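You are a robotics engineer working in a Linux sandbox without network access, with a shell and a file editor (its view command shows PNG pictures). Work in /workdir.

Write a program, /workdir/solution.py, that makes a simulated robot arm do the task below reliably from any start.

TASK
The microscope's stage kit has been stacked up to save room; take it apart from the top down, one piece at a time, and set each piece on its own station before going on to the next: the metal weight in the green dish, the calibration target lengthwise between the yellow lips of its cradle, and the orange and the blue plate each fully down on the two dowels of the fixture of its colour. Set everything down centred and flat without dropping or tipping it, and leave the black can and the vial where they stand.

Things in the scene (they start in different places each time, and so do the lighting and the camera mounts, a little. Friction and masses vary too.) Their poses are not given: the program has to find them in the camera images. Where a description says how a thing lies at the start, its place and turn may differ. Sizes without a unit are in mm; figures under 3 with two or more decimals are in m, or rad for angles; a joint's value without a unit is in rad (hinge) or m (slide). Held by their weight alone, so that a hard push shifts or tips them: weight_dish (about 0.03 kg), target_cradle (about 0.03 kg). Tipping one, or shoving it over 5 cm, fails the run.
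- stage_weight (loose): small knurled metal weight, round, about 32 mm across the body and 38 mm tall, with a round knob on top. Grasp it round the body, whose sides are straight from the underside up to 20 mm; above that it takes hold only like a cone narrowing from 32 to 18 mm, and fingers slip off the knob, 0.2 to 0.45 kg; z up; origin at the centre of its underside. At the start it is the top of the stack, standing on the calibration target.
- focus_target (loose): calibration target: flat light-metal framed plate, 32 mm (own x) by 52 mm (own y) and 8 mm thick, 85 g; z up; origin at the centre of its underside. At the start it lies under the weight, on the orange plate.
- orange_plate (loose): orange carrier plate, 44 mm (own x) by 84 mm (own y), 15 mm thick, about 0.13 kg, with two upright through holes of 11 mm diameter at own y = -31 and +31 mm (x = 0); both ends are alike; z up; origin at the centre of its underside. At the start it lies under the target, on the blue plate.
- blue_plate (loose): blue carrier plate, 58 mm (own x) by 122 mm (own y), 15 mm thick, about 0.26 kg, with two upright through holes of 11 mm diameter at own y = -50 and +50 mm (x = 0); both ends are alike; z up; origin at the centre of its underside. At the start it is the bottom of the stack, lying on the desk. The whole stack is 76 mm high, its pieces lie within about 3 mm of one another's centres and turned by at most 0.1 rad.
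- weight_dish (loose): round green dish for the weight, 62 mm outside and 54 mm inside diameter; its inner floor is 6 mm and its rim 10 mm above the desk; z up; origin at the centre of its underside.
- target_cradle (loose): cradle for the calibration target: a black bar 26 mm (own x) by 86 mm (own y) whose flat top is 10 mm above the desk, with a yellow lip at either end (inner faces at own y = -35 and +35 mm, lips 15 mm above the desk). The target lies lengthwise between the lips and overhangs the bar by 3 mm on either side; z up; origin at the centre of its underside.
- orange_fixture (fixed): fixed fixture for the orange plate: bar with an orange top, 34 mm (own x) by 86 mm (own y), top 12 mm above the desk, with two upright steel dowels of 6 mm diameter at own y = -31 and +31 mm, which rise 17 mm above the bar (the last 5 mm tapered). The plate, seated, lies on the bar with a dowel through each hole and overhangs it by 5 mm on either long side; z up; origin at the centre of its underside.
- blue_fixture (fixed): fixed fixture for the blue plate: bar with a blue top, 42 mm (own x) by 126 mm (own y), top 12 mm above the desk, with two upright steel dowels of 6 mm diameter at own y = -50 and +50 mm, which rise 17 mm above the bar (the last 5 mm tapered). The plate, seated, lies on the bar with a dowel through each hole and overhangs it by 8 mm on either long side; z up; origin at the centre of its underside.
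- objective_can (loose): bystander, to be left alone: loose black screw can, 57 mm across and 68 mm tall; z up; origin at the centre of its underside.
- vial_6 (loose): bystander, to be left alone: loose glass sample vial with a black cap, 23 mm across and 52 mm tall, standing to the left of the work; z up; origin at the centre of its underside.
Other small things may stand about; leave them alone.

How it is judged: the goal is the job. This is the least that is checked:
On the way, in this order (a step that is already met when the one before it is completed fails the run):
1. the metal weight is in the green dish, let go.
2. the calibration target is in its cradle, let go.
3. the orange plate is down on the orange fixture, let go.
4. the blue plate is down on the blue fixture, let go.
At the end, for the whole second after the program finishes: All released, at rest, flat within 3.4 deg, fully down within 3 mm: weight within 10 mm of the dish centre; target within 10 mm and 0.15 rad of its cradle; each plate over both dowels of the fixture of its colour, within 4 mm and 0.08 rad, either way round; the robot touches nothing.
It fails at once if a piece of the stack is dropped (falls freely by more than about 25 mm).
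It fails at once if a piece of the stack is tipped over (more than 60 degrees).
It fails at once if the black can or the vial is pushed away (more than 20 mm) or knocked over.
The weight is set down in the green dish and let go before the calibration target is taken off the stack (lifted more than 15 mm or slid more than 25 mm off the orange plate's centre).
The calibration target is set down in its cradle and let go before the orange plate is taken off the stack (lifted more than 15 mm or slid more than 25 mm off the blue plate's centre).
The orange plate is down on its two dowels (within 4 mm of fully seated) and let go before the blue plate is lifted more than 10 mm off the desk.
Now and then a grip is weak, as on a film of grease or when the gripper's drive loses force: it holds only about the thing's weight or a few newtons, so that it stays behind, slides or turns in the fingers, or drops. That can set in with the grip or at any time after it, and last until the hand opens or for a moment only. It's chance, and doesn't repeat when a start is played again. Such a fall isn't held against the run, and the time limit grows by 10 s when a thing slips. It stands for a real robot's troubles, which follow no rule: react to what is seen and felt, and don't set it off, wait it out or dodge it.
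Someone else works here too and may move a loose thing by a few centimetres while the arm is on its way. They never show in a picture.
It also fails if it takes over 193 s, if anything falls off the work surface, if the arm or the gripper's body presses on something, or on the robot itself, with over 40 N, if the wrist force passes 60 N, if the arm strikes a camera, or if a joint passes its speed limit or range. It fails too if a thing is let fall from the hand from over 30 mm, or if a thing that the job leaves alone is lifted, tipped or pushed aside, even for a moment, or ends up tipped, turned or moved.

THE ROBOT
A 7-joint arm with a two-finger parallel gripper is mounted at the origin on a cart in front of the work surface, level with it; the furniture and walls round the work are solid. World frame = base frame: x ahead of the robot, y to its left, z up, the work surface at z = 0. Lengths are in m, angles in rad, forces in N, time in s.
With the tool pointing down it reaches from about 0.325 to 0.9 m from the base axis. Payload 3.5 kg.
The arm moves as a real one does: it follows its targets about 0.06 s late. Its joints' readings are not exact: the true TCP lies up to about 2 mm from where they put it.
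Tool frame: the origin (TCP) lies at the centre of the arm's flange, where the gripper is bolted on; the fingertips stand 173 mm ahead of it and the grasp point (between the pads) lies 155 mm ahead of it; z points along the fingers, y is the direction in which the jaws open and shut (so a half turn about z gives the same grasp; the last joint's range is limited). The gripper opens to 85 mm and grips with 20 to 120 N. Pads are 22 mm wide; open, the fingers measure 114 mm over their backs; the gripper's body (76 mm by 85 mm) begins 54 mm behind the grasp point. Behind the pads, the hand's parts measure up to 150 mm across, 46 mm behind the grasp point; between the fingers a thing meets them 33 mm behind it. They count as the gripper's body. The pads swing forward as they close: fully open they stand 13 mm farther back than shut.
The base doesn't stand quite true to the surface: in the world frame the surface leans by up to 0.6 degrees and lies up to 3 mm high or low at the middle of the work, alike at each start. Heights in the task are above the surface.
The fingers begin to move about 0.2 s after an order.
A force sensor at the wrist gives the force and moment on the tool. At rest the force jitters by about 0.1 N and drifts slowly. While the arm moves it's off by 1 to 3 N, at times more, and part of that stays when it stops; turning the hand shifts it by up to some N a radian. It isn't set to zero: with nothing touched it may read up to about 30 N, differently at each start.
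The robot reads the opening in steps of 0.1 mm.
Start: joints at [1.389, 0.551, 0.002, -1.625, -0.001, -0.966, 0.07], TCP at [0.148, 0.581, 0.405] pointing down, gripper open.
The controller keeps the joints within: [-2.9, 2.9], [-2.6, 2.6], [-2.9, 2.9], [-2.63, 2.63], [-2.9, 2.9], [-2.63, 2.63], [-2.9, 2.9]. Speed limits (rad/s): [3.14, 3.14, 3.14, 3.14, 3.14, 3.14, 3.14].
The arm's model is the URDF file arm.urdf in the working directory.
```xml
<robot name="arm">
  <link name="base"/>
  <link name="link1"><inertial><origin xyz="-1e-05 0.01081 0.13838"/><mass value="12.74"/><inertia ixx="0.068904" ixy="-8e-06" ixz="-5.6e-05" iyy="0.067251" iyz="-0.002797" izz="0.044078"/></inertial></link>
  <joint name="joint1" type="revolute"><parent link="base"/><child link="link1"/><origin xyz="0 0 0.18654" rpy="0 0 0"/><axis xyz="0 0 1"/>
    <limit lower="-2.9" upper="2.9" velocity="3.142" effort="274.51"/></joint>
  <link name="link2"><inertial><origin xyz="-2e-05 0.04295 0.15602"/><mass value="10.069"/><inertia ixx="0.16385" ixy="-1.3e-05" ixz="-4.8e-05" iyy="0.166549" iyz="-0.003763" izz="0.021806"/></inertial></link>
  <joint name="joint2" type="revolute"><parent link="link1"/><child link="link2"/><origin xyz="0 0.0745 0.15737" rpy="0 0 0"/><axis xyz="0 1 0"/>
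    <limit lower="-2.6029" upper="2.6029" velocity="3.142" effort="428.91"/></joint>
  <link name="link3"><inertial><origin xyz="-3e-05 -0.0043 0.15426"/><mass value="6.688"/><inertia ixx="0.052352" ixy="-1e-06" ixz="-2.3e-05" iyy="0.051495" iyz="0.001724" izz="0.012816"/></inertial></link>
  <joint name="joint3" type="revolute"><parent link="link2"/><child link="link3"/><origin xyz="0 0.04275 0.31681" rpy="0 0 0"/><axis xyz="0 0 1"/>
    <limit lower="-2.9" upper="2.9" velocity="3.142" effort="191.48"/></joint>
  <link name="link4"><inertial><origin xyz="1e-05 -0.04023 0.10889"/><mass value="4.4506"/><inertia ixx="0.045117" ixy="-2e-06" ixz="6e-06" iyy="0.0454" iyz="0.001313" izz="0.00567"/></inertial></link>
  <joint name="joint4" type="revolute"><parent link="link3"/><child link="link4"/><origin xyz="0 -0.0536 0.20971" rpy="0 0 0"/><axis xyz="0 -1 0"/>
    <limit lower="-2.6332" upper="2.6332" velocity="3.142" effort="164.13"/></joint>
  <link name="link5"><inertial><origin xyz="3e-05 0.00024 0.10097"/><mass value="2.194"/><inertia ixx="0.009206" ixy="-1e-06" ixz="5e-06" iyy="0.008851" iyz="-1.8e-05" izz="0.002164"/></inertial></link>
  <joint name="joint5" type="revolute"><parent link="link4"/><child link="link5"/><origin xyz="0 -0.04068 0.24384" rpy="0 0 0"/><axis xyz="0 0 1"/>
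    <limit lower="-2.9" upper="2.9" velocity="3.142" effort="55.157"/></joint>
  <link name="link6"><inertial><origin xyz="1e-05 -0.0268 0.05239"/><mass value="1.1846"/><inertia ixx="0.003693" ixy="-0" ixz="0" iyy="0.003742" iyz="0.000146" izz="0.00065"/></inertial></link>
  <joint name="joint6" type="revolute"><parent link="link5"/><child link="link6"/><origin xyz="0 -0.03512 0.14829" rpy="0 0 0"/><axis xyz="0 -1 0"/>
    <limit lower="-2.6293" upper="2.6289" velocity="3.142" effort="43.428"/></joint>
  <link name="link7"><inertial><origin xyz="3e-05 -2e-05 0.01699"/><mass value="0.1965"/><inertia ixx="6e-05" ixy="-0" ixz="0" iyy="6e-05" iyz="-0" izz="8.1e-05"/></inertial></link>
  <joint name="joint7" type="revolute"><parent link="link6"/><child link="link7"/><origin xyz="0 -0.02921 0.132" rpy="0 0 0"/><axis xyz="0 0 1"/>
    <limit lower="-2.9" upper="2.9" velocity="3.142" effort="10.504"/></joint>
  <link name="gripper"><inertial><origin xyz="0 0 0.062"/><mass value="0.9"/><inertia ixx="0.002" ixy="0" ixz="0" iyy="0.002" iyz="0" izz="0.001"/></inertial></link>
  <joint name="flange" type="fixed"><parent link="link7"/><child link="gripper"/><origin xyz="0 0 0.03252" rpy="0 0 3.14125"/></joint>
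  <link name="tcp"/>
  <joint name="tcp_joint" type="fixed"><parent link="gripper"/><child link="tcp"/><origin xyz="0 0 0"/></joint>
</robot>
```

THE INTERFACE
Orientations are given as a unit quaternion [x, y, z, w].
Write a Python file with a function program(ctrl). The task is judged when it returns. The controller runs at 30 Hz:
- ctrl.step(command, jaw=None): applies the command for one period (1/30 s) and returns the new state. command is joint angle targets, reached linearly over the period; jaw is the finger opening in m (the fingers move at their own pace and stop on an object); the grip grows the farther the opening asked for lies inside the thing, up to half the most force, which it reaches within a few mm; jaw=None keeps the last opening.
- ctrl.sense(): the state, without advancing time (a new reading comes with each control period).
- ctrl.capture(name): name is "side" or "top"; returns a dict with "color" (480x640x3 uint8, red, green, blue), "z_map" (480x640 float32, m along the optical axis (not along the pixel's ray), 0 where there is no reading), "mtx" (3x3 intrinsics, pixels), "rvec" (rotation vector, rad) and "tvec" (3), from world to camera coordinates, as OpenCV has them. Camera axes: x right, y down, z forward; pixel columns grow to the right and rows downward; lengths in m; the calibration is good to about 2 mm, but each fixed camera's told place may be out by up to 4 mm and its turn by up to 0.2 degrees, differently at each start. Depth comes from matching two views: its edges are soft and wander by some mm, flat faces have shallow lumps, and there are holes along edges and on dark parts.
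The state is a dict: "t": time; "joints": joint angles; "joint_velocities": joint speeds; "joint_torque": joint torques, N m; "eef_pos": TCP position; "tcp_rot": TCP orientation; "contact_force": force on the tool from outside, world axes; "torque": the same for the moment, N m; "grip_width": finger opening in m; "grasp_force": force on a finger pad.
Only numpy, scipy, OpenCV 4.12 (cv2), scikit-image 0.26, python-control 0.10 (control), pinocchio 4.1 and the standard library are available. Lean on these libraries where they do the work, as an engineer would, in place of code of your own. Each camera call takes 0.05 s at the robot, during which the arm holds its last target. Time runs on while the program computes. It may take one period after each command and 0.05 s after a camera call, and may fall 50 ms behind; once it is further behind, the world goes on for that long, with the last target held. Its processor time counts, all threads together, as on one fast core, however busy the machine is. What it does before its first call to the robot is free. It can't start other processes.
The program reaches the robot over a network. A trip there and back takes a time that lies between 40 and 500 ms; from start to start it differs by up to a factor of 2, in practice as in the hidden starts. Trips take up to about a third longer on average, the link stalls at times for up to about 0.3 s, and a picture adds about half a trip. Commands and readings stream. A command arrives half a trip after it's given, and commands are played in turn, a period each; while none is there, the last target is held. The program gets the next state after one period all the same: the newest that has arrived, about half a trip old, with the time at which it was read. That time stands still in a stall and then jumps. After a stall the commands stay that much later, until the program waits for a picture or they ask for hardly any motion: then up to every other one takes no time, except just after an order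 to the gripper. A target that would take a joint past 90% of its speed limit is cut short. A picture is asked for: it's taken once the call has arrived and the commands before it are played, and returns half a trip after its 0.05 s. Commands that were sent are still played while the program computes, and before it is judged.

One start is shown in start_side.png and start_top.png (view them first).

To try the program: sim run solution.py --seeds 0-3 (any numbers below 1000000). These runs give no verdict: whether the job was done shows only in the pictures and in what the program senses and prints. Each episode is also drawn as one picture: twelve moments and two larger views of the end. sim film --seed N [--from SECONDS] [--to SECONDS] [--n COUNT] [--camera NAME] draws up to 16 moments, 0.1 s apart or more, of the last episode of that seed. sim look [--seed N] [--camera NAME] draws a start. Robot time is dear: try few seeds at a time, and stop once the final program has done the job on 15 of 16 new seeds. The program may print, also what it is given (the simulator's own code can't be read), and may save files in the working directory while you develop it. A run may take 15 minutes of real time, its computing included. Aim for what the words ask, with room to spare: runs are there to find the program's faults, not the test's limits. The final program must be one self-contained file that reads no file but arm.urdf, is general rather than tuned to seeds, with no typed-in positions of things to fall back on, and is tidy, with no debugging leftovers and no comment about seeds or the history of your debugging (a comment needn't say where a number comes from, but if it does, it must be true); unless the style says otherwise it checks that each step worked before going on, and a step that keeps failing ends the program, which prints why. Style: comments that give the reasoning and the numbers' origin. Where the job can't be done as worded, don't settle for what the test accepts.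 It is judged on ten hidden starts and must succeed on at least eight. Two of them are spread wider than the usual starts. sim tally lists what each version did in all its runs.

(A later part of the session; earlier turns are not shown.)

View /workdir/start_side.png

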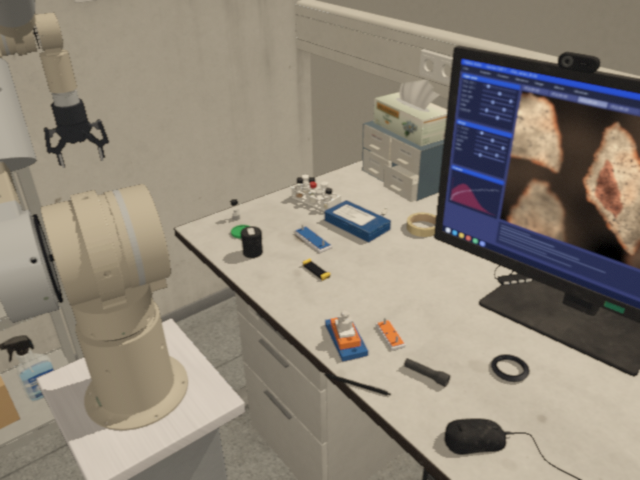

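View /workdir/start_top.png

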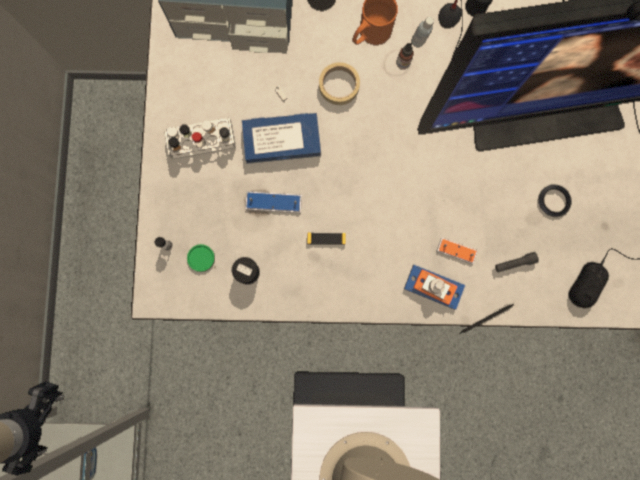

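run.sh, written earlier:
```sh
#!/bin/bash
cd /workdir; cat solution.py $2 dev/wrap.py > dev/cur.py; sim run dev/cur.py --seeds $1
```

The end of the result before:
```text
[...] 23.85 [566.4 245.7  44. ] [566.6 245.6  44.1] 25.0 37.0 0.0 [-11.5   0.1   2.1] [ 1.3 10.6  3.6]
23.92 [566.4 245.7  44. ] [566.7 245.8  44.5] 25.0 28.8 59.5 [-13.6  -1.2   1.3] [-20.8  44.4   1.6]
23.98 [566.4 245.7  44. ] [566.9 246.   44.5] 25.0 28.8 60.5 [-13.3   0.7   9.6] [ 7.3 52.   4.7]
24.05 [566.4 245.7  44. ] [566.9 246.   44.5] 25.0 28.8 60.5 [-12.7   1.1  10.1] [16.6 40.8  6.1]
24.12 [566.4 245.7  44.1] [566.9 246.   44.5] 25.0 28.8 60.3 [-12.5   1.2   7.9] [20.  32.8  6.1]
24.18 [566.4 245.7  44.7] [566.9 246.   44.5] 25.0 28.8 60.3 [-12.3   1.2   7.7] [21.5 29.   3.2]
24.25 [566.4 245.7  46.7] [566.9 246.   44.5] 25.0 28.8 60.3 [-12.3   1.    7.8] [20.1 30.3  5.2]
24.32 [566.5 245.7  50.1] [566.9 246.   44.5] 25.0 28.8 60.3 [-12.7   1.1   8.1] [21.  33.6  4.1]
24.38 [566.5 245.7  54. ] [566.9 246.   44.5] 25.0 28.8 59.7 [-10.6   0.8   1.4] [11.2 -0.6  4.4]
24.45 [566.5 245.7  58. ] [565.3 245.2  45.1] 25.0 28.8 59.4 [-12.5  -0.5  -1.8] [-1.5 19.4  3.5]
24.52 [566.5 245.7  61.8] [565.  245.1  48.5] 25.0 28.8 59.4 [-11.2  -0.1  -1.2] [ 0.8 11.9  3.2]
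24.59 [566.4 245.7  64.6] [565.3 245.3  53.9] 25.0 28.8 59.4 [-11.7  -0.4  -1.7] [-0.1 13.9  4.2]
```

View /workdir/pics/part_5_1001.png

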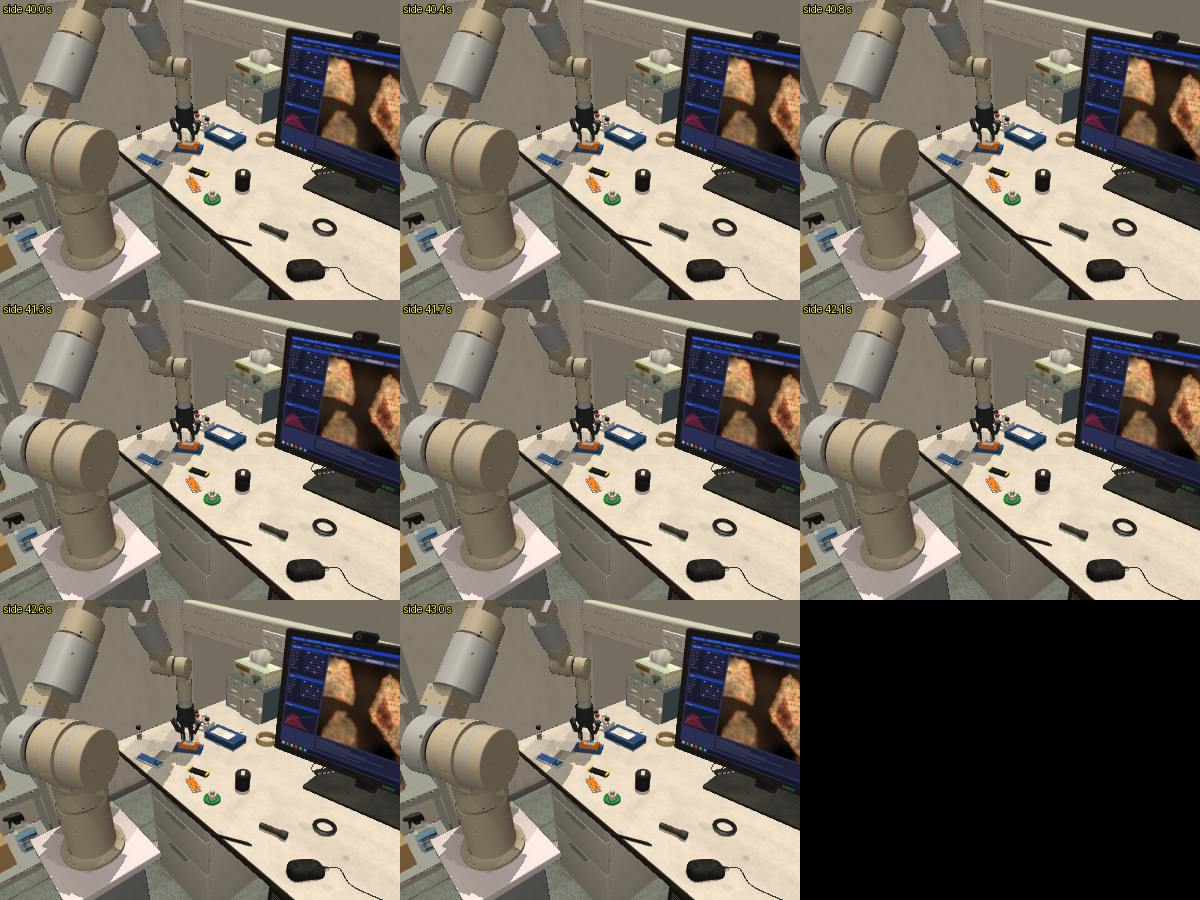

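```bash
cd /workdir && cat -n solution.py | sed -n 1,640p
```

```bash
cd /workdir && cat -n solution.py | sed -n 640,1000p
```

```bash
cd /workdir && cat -n solution.py | sed -n 1000,1300p; cat dev/wrap.py dev/run.sh
```

```text
     1	"""Take the microscope's stage kit apart and set each piece on its station.
     2	
     3	Things are located in the top camera's colour picture, by fitting outlines of
     4	their known size; depth is too lumpy for more than heights and obstacles.  The
     5	camera's told pose is first corrected against the arm's own hand, and the desk's
     6	height is found by touch.  Every piece is then looked at, gripped, carried low,
     7	set down by feel and looked at again; whatever is not right is done once more.
     8	
     9	Work is done in the desk frame: the base frame, leaned and raised so that the
    10	desk is z = 0.  A pose is (x, y, yaw), yaw being the direction of a thing's long
    11	side.  The hand's pose is (x, y, z, yaw, lean), for the tips of the shut fingers;
    12	lean is about the jaw axis, so it leaves the pads upright and a held piece flat.
    13	"""
    14	from dataclasses import dataclass, replace
    15	from functools import cached_property
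    16	
    17	import cv2
    18	import numpy as np
    19	import pinocchio as pin
    20	from scipy import ndimage, optimize
    21	from scipy.spatial.distance import cdist
    22	from scipy.spatial.transform import Rotation
    23	from skimage.graph import route_through_array
    24	
    25	MM = 1e-3
    26	DT = 1 / 30
    27	TIP = 173 * MM              # flange to the tips of the shut fingers
    28	TRAVEL_Z = 120 * MM         # empty hand: well over the stack (76) and the can (68)
    29	WEIGHT_IN_DEPTH = 34 * MM   # the 38 mm weight's height as the depth picture rounds it off
    30	ATTEMPTS = 6                # per piece; at 12 to 25 s each, more would not fit in the time
    31	
    32	
    33	@dataclass(frozen=True)
    34	class Thing:
    35	    """What can be seen of a thing from above.  Sizes are the task's, in m."""
    36	    name: str
    37	    colour: str
    38	    length: float
    39	    width: float
    40	    top: float            # height of the top face over the underside
    41	    side: float           # how far the colour reaches down the side faces
    42	    round: bool = False
    43	
    44	
    45	# The weight's outline is its shoulder.  The metal pieces' sides are as dark as shade.
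    46	WEIGHT = Thing("weight", "metal", 32 * MM, 32 * MM, 22 * MM, 0.0, True)
    47	TARGET = Thing("target", "metal", 52 * MM, 32 * MM, 8 * MM, 0.0)
    48	ORANGE = Thing("orange plate", "warm", 84 * MM, 44 * MM, 15 * MM, 15 * MM)
    49	BLUE = Thing("blue plate", "blue", 122 * MM, 58 * MM, 15 * MM, 15 * MM)
    50	DISH = Thing("dish", "green", 62 * MM, 62 * MM, 10 * MM, 10 * MM, True)
    51	CRADLE = Thing("cradle", "lips", 86 * MM, 26 * MM, 12 * MM, 10 * MM)
    52	# In the pictures the fixtures' paint stops 3 mm short of the bars' edges.
    53	ORANGE_FIXTURE = Thing("orange fixture", "warm", 80 * MM, 28 * MM, 12 * MM, 0.0)
    54	BLUE_FIXTURE = Thing("blue fixture", "blue", 120 * MM, 36 * MM, 12 * MM, 0.0)
    55	
    56	
    57	@dataclass(frozen=True)
    58	class Move:
    59	    """One piece's way from the stack to its station."""
    60	    piece: Thing
    61	    station: Thing
    62	    level: float          # height of the underside in the stack
    63	    seat: float           # ... on the station
    64	    carry: float          # ... while carried
    65	    tips: float           # height of the fingertips over the underside, gripped
    66	    feel: float           # from this far over the seat the piece goes down by feel
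    67	    tolerance: float      # how far off centre it may end
    68	
    69	
    70	# The tips stay clear of what a piece lies on, and of the dish's rim (4 mm over its
    71	# floor).  A piece can slide down unnoticed by as much as the pads overlap it (13, 6
    72	# and 12 mm), so `feel` and `carry` allow for that, on top of the rim, lips or dowels.
    73	# The tolerances lie well inside the task's 10 mm, and between the plates' 2.5 mm of
    74	# play on the dowels and the task's 4 mm.
    75	MOVES = (
    76	    Move(WEIGHT, DISH, 38 * MM, 6 * MM, 36 * MM, 7 * MM, 17 * MM, 6 * MM),
    77	    Move(TARGET, CRADLE, 30 * MM, 10 * MM, 36 * MM, 2 * MM, 11 * MM, 6 * MM),
    78	    Move(ORANGE, ORANGE_FIXTURE, 15 * MM, 12 * MM, 44 * MM, 3 * MM, 30 * MM, 3.5 * MM),
    79	    Move(BLUE, BLUE_FIXTURE, 0.0, 12 * MM, 44 * MM, 3 * MM, 30 * MM, 3.5 * MM),
    80	)
    81	
    82	
    83	class Failure(Exception):
    84	    """The job cannot go on."""
    85	
    86	
    87	class Retry(Exception):
    88	    """This attempt at a piece went wrong; look again and repeat it."""
    89	
    90	
    91	def rot2(angle):
    92	    c, s = np.cos(angle), np.sin(angle)
    93	    return np.array([[c, -s], [s, c]])
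    94	
    95	
    96	def half_turn(angle):
    97	    """The angle modulo half a turn, within +-90 degrees."""
    98	    return (angle + np.pi / 2) % np.pi - np.pi / 2
    99	
   100	
   101	def unit(v):
   102	    return v / np.linalg.norm(v)
   103	
   104	
   105	def at_height(pose, z):
   106	    return np.r_[pose[:2], z, pose[3:]]
   107	
   108	
   109	def distance(a, b):
   110	    return float(np.hypot(a[0] - b[0], a[1] - b[1]))
   111	
   112	
   113	# ---------------------------------------------------------------- the arm
   114	
   115	class Slip(Exception):
   116	    """The grip on a held piece gave way."""
   117	
   118	
   119	class Arm:
   120	    """Kinematics, smooth moves, moves by feel and the gripper."""
   121	
   122	    def __init__(self, ctrl, model):
   123	        self.ctrl, self.model, self.data = ctrl, model, model.createData()
   124	        self.tcp = model.getFrameId("tcp")
   125	        self.desk = pin.SE3.Identity()      # the desk frame in the base frame
   126	        self.state = ctrl.sense()
   127	        self.q = np.array(self.state["joints"])     # the last target given
   128	        self.jaw = None
   129	        self.held = None                    # the opening at which a piece is held
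   130	
   131	    def forward(self, q):
   132	        """Fingertips' frame in the desk frame."""
   133	        pin.framesForwardKinematics(self.model, self.data, q)
   134	        return self.desk.actInv(self.data.oMf[self.tcp] * pin.SE3(np.eye(3), np.array([0, 0, TIP])))
   135	
   136	    def inverse(self, tips, q, still):
   137	        """Joints for a fingertip frame, from the guess q, with joint `still` left as guessed."""
   138	        goal = self.desk * tips * pin.SE3(np.eye(3), np.array([0, 0, -TIP]))
   139	        q = q.copy()
   140	        free = np.arange(7) != still
   141	        for _ in range(100):
   142	            jac = pin.computeFrameJacobian(self.model, self.data, q, self.tcp, pin.LOCAL_WORLD_ALIGNED)[:, free]
   143	            now = pin.updateFramePlacement(self.model, self.data, self.tcp)
   144	            error = np.r_[goal.translation - now.translation, pin.log3(goal.rotation @ now.rotation.T)]
   145	            if np.abs(error).max() < 1e-5:
   146	                if np.all(np.abs(q) < self.model.upperPositionLimit - 0.04):
   147	                    return q
   148	                break
   149	            dq = np.linalg.solve(jac.T @ jac + 1e-6 * np.eye(6), jac.T @ error)
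   150	            q[free] += dq * min(1.0, 0.3 / np.abs(dq).max())
   151	        raise Failure(f"the point {tips.translation.round(3)} is out of reach")
   152	
   153	    def joints_for(self, pose):
   154	        """Joints for a hand pose.  Joint 5 is the one kept at zero, because near the
   155	        base it lines up with joint 7 and would spin."""
   156	        x, y, _, yaw, lean = pose
   157	        bearing = np.arctan2(y, x)
   158	        aside = lean * np.sin(yaw - bearing)
   159	        guess = np.array([bearing + 1.5 * aside, 0.8, -1.5 * aside, -1.9, 0.0, -0.5, bearing - yaw])
   160	        return self.inverse(pin.SE3(pin.rpy.rpyToMatrix(np.pi, lean, yaw), np.array(pose[:3])), guess, 4)
   161	
   162	    def pose_of(self, q):
   163	        frame = self.forward(q)
   164	        _, lean, yaw = pin.rpy.matrixToRpy(frame.rotation)
   165	        # Of the equal angles, the one that joint 7 gives.
   166	        bearing = np.arctan2(frame.translation[1], frame.translation[0])
   167	        yaw += 2 * np.pi * np.round((bearing - q[6] - yaw) / (2 * np.pi))
   168	        return np.r_[frame.translation, yaw, lean]
   169	
   170	    def spheres(self, pose, opening):
   171	        """Rows (x, y, z, radius) that fill the hand and the wrist, as they measure in
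   172	        the pictures.  Below: (across, along the jaw axis, behind the tips, radius) in mm."""
   173	        hand = self.forward(self.joints_for(pose))
   174	        gap, back = opening / 2 / MM, pad_retreat(opening) / MM
   175	        finger = [(3, gap + 7, back + 9, 9), (3, gap + 7, back + 28, 9),
   176	                  (5, gap + 18, back + 48, 14), (5, gap / 2 + 36, 80, 14), (5, 53, 104, 14)]
   177	        local = [(i * x, j * y, h, r) for x, y, h, r in finger for i in (-1, 1) for j in (-1, 1)]
   178	        body = [(0, 0, h, 40) for h in (105, 135, 160)] + [(0, 0, h, 33) for h in (200, 240, 280)]
   179	        local = MM * np.array(local + body)
   180	        centres = hand.translation + (local[:, :3] * [1, 1, -1]) @ hand.rotation.T
   181	        housing = [self.desk.actInv(self.data.oMi[6].act(np.array([0, y, 0]))) for y in np.linspace(-0.03, 0.06, 4)]
   182	        return np.vstack([np.c_[centres, local[:, 3]], np.c_[housing, np.full(4, 46 * MM)]])
   183	
   184	    @property
   185	    def pose(self):
   186	        """Where the hand was last told to be."""
   187	        return self.pose_of(self.q)
   188	
   189	    @property
   190	    def sensed(self):
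   191	        """Where the hand was at the last reading."""
   192	        return self.pose_of(np.array(self.state["joints"]))
   193	
   194	    def step(self, q):
   195	        self.q = q
   196	        self.state = self.ctrl.step(q, self.jaw)
   197	        # A sound grip presses with 60 N and keeps its opening to 0.5 mm.
   198	        if self.held is not None and (self.state["grasp_force"] < 40 or self.state["grip_width"] < self.held - 2 * MM):
   199	            self.held = None
   200	            raise Slip("the grip gave way")
   201	
   202	    @property
   203	    def holding(self):
   204	        """Is something between the pads?  If not, they close to what was asked."""
   205	        return self.state["grip_width"] > self.jaw + 1.5 * MM
   206	
   207	    def wait(self, seconds):
   208	        for _ in range(round(seconds / DT)):
   209	            self.step(self.q)
   210	
   211	    def settle(self):
   212	        """Wait until the readings, which come late, show the arm at its target."""
   213	        for _ in range(60):
   214	            self.step(self.q)
   215	            if np.abs(self.state["joints"] - self.q).max() < 1.5e-3:
   216	                return
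   217	
   218	    def follow(self, joints, speed, blend=0.4, turn_rate=2.0):
   219	        """Pass through joint targets at no more than `speed` at the fingertips and
   220	        `turn_rate` (the limit is 3.14 rad/s) at any joint.  A Hann window of
   221	        `blend` seconds rounds off the start, the corners and the stop."""
   222	        joints = np.vstack([self.q, joints])
   223	        points = np.array([self.forward(q).translation for q in joints])
   224	        spans = np.maximum(np.linalg.norm(np.diff(points, axis=0), axis=1) / speed,
   225	                           np.abs(np.diff(joints, axis=0)).max(axis=1) / turn_rate)
   226	        times = np.r_[0.0, np.cumsum(spans + 1e-9)]
   227	        window = np.hanning(round(blend / DT) + 2)[1:-1]
   228	        ticks = np.arange(2 - len(window), np.ceil(times[-1] / DT) + len(window)) * DT
   229	        path = np.column_stack([np.convolve(np.interp(ticks, times, column), window / window.sum(), "valid")
   230	                                for column in joints.T])
   231	        for i, q in enumerate(path):
   232	            try:
   233	                self.step(q)
   234	            except Slip:
   235	                # Brake along the path instead of stopping dead.
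   236	                for ahead in np.cumsum(np.linspace(1, 0, 7)[1:-1]):
   237	                    self.step(np.array([np.interp(i + ahead, np.arange(len(path)), c) for c in path.T]))
   238	                raise
   239	
   240	    def move(self, poses, speed, blend=0.4, turn_rate=2.0):
   241	        """Straight lines through hand poses, solved every 20 mm or 0.1 rad."""
   242	        corners = np.vstack([self.pose, poses])
   243	        dense = [np.linspace(a, b, 2 + int(np.abs((b - a) * [50, 50, 50, 10, 10]).max()))[1:]
   244	                 for a, b in zip(corners, corners[1:])]
   245	        self.follow([self.joints_for(p) for p in np.vstack(dense)], speed, blend, turn_rate)
   246	
   247	    def move_z(self, z, speed, blend=0.3):
   248	        self.move(at_height(self.pose, z), speed, blend)
   249	
   250	    def descend(self, z):
   251	        """Go down to z, the last 4 mm slowly: from 0.1 m/s the arm overshoots by 1.5 mm."""
   252	        if self.pose[2] > z + 6 * MM:
   253	            self.move_z(z + 4 * MM, 0.12)
   254	        self.move_z(z, 0.025, 0.2)
   255	
   256	    def travel(self, goal):
   257	        """Take the empty hand up, upright across at travel height, and down to `goal`."""
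   258	        if self.pose[2] < TRAVEL_Z - 30 * MM:
   259	            self.move_z(TRAVEL_Z - 30 * MM, 0.25, 0.25)
   260	        start = self.pose
   261	        line = np.linspace(start, goal, 12)
   262	        line[:, 2] = np.linspace(max(start[2], TRAVEL_Z), max(goal[2], TRAVEL_Z), len(line))
   263	        line[:, 4] = 0.0
   264	        # Bend the line round the base, near which the arm cannot point down.
   265	        reach = np.linalg.norm(line[:, :2], axis=1)
   266	        line[:, :2] *= (np.maximum(reach, min(reach[0], reach[-1], 0.45)) / reach)[:, None]
   267	        if abs(start[4]) > 0.05:
   268	            self.move(line[0], 0.3, 0.6)
   269	        if abs(goal[4]) > 0.05:
   270	            self.move(line[1:], 0.7)
   271	            self.move(np.array([at_height(goal, line[-1, 2]), goal]), 0.2, 0.6)
   272	        else:
   273	            self.move(np.vstack([line[1:], goal]), 0.7)
   274	
   275	    def force(self):
   276	        return self.desk.rotation.T @ np.array(self.state["contact_force"])
   277	
   278	    def tare(self):
   279	        """The sensor's reading with nothing touched; it changes with every fast move."""
   280	        self.settle()
   281	        readings = []
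   282	        for _ in range(4):
   283	            self.step(self.q)
   284	            readings.append(self.force())
   285	        return np.mean(readings, axis=0)
   286	
   287	    def press(self, lowest, zero):
   288	        """Go down until something is felt; the force felt, or None at height `lowest`.
   289	
   290	        Against the desk the arm gives only 1 mm for 23 N (measured), and readings
< truncated lines 291-398 >
...lane(points):
   399	    """(a, b, c) of the desk z = a x + b y + c, leaving out what lies on it."""
   400	    points = points[near_desk(points)][::5]
   401	    if len(points) < 500:
   402	        raise Failure("the desk is not in view")
   403	    design, keep = np.c_[points[:, :2], np.ones(len(points))], slice(None)
   404	    for _ in range(4):
   405	        plane = np.linalg.lstsq(design[keep], points[keep, 2], rcond=None)[0]
   406	        keep = np.abs(points[:, 2] - design @ plane) < 6 * MM
   407	    return plane
   408	
   409	
   410	def plane_frame(plane):
   411	    normal = unit(np.r_[-plane[:2], 1.0])
   412	    return pin.SE3(pin.exp3(np.cross([0.0, 0.0, 1.0], normal)), np.array([0.0, 0.0, plane[2]]))
   413	
   414	
   415	class Camera:
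   416	    """A fixed camera, set up from a first picture with the arm out of the way."""
   417	
   418	    def __init__(self, frame):
   419	        self.mtx = np.array(frame["mtx"], float)
   420	        self.told = told_pose(frame)
   421	        points = cloud(self.told, self.mtx, frame["z_map"])
   422	        self.plane = fit_plane(points)
   423	        # The desk is near white: dividing by its colour removes the light's tint.
   424	        self.white = np.median(frame["color"][near_desk(points)], axis=0).astype(np.float32)
   425	        self.pose = self.told * plane_frame(self.plane)     # desk frame to camera frame
   426	
   427	    @property
   428	    def eye(self):
   429	        return self.pose.inverse().translation
   430	
   431	    def sample(self, image, points):
   432	        """An image's values where a 2-D array of points appears in it."""
   433	        pixels = project(self.pose, self.mtx, points).astype(np.float32)
   434	        return cv2.remap(image, pixels, None, cv2.INTER_CUBIC, borderMode=cv2.BORDER_REPLICATE)
   435	
   436	
   437	def tint(rgb, colour):
   438	    """Strength of a colour, little changed by shade: the painted things measure 0.4
   439	    to 0.6 in lightings of any tint, the desk's stains about 0.2 at most."""
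   440	    r, g, b = np.moveaxis(rgb, -1, 0)
   441	    excess = {"blue": b - r, "warm": r - b, "green": 1.5 * (g - np.maximum(r, b))}[colour]
   442	    return excess / (np.maximum(np.maximum(r, g), b) + 0.1)
   443	
   444	
   445	def ramp(values, low, high):
   446	    return np.clip((values - low) / (high - low), 0, 1).astype(np.float32)
   447	
   448	
   449	class View:
   450	    """One picture, and the finding of things in it."""
   451	
   452	    def __init__(self, camera, frame):
   453	        self.camera, self.frame = camera, frame
   454	        self.rgb = frame["color"].astype(np.float32) / camera.white
   455	        self.depth = cv2.medianBlur(frame["z_map"].astype(np.float32), 5)
   456	
   457	    def plan(self, z):
   458	        """The picture redrawn on the fine grid, true to scale at height z."""
   459	        return self.camera.sample(self.rgb, np.dstack([FINE.xy, np.full(FINE.shape, z)]))
   460	
   461	    @cached_property
   462	    def points(self):
   463	        """The points seen over the grid."""
   464	        camera = self.camera
   465	        points = cloud(camera.pose, camera.mtx, self.depth)
   466	        # Heights count from the desk as this camera's depth has it.
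   467	        points[..., 2] = cloud(camera.told * plane_frame(camera.plane), camera.mtx, self.depth)[..., 2]
   468	        return points[over_grid(points)]
   469	
   470	    @cached_property
   471	    def relief(self):
   472	        """Height over the desk on the coarse grid; NaN where nothing was seen."""
   473	        relief = np.full(COARSE.shape, -np.inf)
   474	        np.maximum.at(relief, COARSE.index(self.points), self.points[:, 2])
   475	        return np.where(np.isfinite(relief), relief, np.nan)
   476	
   477	    def search(self, thing, layers, allowed=True):
   478	        """Best pose and its score (1 is perfect) for a template.  Each layer is an
   479	        image on the fine grid, a region in the thing's own axes and a weight."""
   480	        reach = int(np.hypot(thing.length, thing.width) / 2 / FINE.cell) + 6
   481	        offsets = FINE.cell * (np.moveaxis(np.indices((2 * reach + 1,) * 2), 0, -1) - reach)
   482	        best = (-np.inf, None)
   483	        for yaw in [0.0] if thing.round else np.arange(24) * np.pi / 24:
   484	            local, kernels = offsets @ rot2(yaw), {}
   485	            for image, region, weight in layers:
   486	                mask = region(local)
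   487	                kernels.setdefault(id(image), [image, 0.0])[1] += weight * mask / mask.sum()
   488	            score = sum(cv2.filter2D(image, -1, kernel.astype(np.float32)) for image, kernel in kernels.values())
   489	            score = np.where(allowed, score, -np.inf)
   490	            cell = np.unravel_index(score.argmax(), score.shape)
   491	            if score[cell] > best[0]:
   492	                best = (score[cell], np.r_[FINE.xy[cell], yaw])
   493	        return best
   494	
   495	    def find(self, thing, base=0.0, cover=None, least=0.5, allowed=True):
   496	        """Pose of a coloured thing whose underside is at height `base`.  `cover` is
   497	        a thing that may hide its middle, `least` the template score that will do."""
   498	        plan = self.plan(base + thing.top)
   499	        colour = ramp(tint(plan, "warm" if thing.colour == "lips" else thing.colour), 0.15, 0.35)
   500	        if thing is BLUE and cover is not None:     # in the stack most of it shows orange
   501	            colour = np.maximum(colour, ramp(tint(plan, "warm"), 0.15, 0.35))
   502	
   503	        def body(local):
   504	            shown = inside(thing, local, -1 * MM)
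   505	            return shown if cover is None else shown & ~inside(cover, local, 2 * MM)
   506	
   507	        layers = [(colour, body, 1.0)]
   508	        if thing.colour == "lips":
   509	            black = 1 - ramp(plan.max(axis=-1), 0.45, 0.7)
   510	            layers = [(colour, lambda p: body(p) & (np.abs(p[..., 0]) > 35 * MM), 0.7),
   511	                      (black, lambda p: body(p) & (np.abs(p[..., 0]) < 33 * MM), 0.3)]
   512	        score, pose = self.search(thing, layers + [(colour, rim(thing, 1 * MM, 7 * MM), -1.0)], allowed)
   513	        if score < least:
   514	            raise Failure(f"the {thing.name} cannot be seen")
   515	        return self.refine(thing, pose, base, cover)[0]
   516	
   517	    def find_metal(self, thing, first, stack, avoid):
   518	        """Rough pose of the weight or the target.  They are the desk's colour, so they
   519	        are told by being colourless, raised, and either on the `stack` (a mask) or new
   520	        since the `first` picture.  The mask `avoid` is not searched."""
   521	        relief = np.nan_to_num(self.relief).clip(0, 0.1)[COARSE.index(FINE.xy)]
   522	        relief = ndimage.gaussian_filter(relief, 1.5).astype(np.float32)
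   523	        # Redrawn at each cell's own height, so that colours and heights line up.
   524	        points = np.dstack([FINE.xy, spread(relief, 4 * COARSE.cell)])
   525	        rgb = self.camera.sample(self.rgb, points)
   526	        new = ramp(np.abs(rgb - self.camera.sample(first.rgb, points)).max(axis=-1), 0.02, 0.06)
   527	        brightness = rgb.max(axis=-1)
   528	        plain = (1 - ramp(np.ptp(rgb, axis=-1) / (brightness + 0.1), 0.2, 0.35)) * ramp(brightness, 0.35, 0.5)
   529	        metal = (plain * np.maximum(new, stack) * ramp(relief, 1.5 * MM, 5 * MM) * ~avoid).astype(np.float32)
   530	        if thing.round:
   531	            # The weight stands some 25 mm over whatever is around it.
   532	            layers = [(relief, lambda p: inside(thing, p, -3 * MM), 1 / (25 * MM)),
   533	                      (relief, rim(thing, 4 * MM, 10 * MM), -1 / (25 * MM))]
   534	            score, pose = self.search(thing, layers, cv2.blur(metal, (11, 11)) > 0.4)
   535	        else:
   536	            layers = [(metal, lambda p: inside(thing, p), 1.0), (metal, rim(thing, 1 * MM, 7 * MM), -1.0)]
   537	            score, pose = self.search(thing, layers)
   538	        if score < 0.3:
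   539	            raise Failure(f"the {thing.name} cannot be seen")
   540	        return pose
   541	
   542	    def face_height(self, thing, pose):
   543	        """Height of a thing's top by the depth picture, good to about 3 mm."""
   544	        return np.nanmedian(self.relief[COARSE.footprint(thing, pose, -7 * MM)])
   545	
   546	    def region(self, xy, half, height):
   547	        """Mask of the pixels that a square box standing on the desk covers."""
   548	        corners = np.array([[xy[0] + dx, xy[1] + dy, z]
   549	                            for dx in (-half, half) for dy in (-half, half) for z in (0, height)])
   550	        hull = cv2.convexHull(np.round(project(self.camera.pose, self.camera.mtx, corners)).astype(np.int32))
   551	        return cv2.fillConvexPoly(np.zeros(self.depth.shape, np.uint8), hull, 1) > 0
   552	
   553	    def shows_move(self, before, colours, region):
   554	        """Has something of these colours been moved within a region?  The hand and its
   555	        shadow only take colour away, so pixels that have gained it are the sign."""
   556	        low = ~(cloud(self.camera.pose, self.camera.mtx, self.depth)[..., 2] > 90 * MM)    # not the beige arm
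   557	        gained = 0
   558	        for colour in colours:
   559	            had = ndimage.binary_dilation(tint(before.rgb, colour) > 0.17)
   560	            gained += np.sum(region & low & ~had & (tint(self.rgb, colour) > 0.3) & (self.rgb.max(axis=-1) > 0.3))
   561	        return gained > 8       # well under the size of a cradle's lip, the smallest mark
   562	
   563	    def refine(self, thing, pose, base, cover=None):
   564	        """Fit the outline to the colour edge, to a fraction of a pixel (2.2 mm).
   565	        Returns the pose and the median distance left between outline and edge."""
   566	        if thing.round:
   567	            angles = np.linspace(0, 2 * np.pi, 60, endpoint=False)
   568	            normals = np.c_[np.cos(angles), np.sin(angles)]
   569	            points = normals * thing.width / 2
   570	        else:
   571	            half = np.array([thing.length, thing.width]) / 2
   572	            points, normals = [], []
   573	            for normal in np.array([[1, 0], [-1, 0], [0, 1], [0, -1]]):
   574	                along = np.abs(normal[::-1])
   575	                span = along @ half - 3 * MM    # blur rounds the corners
   576	                for s in np.linspace(-span, span, int(span / MM)):
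   577	                    points.append(normal * half + s * along)
   578	                    normals.append(normal)
   579	            points, normals = np.array(points), np.array(normals, float)
   580	        if cover is not None:
   581	            bare = ~inside(cover, points, 5 * MM)
   582	            points, normals = points[bare], normals[bare]
   583	        # Channel mixes that rise into the thing; those for paint are blind to shadows.
   584	        mix = {"blue": [-1, 0, 1], "warm": [1, 0, -1], "green": [-0.5, 1, -0.5],
   585	               "lips": [0, 0, -1], "metal": [0, 0, 1]}[thing.colour]
   586	        steps = np.arange(-8, 8.1, 0.5) * MM
   587	        pose = pose.copy()
   588	        for window in (6 * MM, 4 * MM, 3 * MM):
   589	            arm, out = points @ rot2(pose[2]).T, normals @ rot2(pose[2]).T
   590	            # A side face that the camera sees is darker than the top and counts as
   591	            # about two thirds coloured, so there the edge appears that far down.
   592	            facing = np.sum(out * (self.camera.eye[:2] - pose[:2]), axis=1) > 0
   593	            z = base + thing.top - facing * 0.65 * thing.side
   594	            xy = pose[:2] + arm[:, None] + steps[:, None] * out[:, None]
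   595	            profiles = self.camera.sample(self.rgb, np.dstack([xy, np.repeat(z[:, None], len(steps), 1)]))
   596	            edge = np.maximum(-np.gradient(profiles @ mix, axis=1), 0)
   597	            peak = steps[np.argmax(edge * (np.abs(steps) <= window), axis=1)]
   598	            mass = (edge ** 2 + 1e-12) * (np.abs(steps - peak[:, None]) < 3.1 * MM)
   599	            offset = mass @ steps / mass.sum(axis=1)
   600	            strength = np.sqrt(mass.sum(axis=1))
   601	            trust = np.minimum(strength / np.median(strength), 1.0)
   602	            # Unknowns: shift, turn, and a growth all round that takes up the blur's bias.
   603	            design = np.c_[out, arm[:, 0] * out[:, 1] - arm[:, 1] * out[:, 0], np.ones(len(out))]
   604	            # The weak pull of each to zero keeps the fit sane when edges are missing.
   605	            design = np.vstack([trust[:, None] * design, np.diag([0.5, 0.5, 0.01, 2.0])])
   606	            wanted = np.r_[trust * offset, np.zeros(4)]
   607	            fit = optimize.least_squares(lambda d: design @ d - wanted, np.zeros(4), jac=lambda d: design,
   608	                                         loss="soft_l1", f_scale=0.5 * MM, gtol=None, ftol=1e-4)
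   609	            pose += fit.x[:3] * [1, 1, not thing.round]
   610	        return pose, np.median(np.abs(fit.fun))
   611	
   612	
   613	def hand_offset(view, empty, hand):
   614	    """How far along its jaw axis the hand appears from where the arm has it, and how
   615	    sure that is.  Seen from within its plane of symmetry the black hand is its own
   616	    mirror image, so no model of it is needed: the mirror line is sought."""
   617	    cell = 0.5 * MM
   618	    back, across = np.meshgrid(np.arange(-70 * MM, 0, 2 * cell), np.arange(-170, 171) * cell, indexing="ij")
   619	    points = hand.translation + back[..., None] * hand.rotation[:, 2] + across[..., None] * hand.rotation[:, 1]
   620	    brightness = view.camera.sample(view.rgb.max(axis=-1), points)
   621	    # Count only what is nearly as black as the hand, so that its shadow drops out,
   622	    # and only over a background that was bright.
   623	    black = np.percentile(brightness, 10)
   624	    dark = 1 - ramp(brightness, black + 0.06, black + 0.26)
   625	    usable = ndimage.minimum_filter(empty.camera.sample(empty.rgb.max(axis=-1), points), 7) > black + 0.35
   626	    shifts = np.arange(-60, 61)
   627	    mismatch = []
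   628	    for shift in shifts:
   629	        mirrored = np.roll(dark[:, ::-1], shift, axis=1)
   630	        both = usable & np.roll(usable[:, ::-1], shift, axis=1)
   631	        mismatch.append(np.sum(both * (dark - mirrored) ** 2) / (np.sum(both * (dark ** 2 + mirrored ** 2)) + 1e-6))
   632	    best = int(np.argmin(mismatch))
   633	    return shifts[best] * cell / 2, mismatch[best]
   634	
   635	
   636	# ---------------------------------------------------------------- routes
   637	
   638	def spread(heights, radius):
   639	    """The greatest height within `radius` of each coarse cell."""
   640	    size = 2 * round(radius / COARSE.cell) + 1
```

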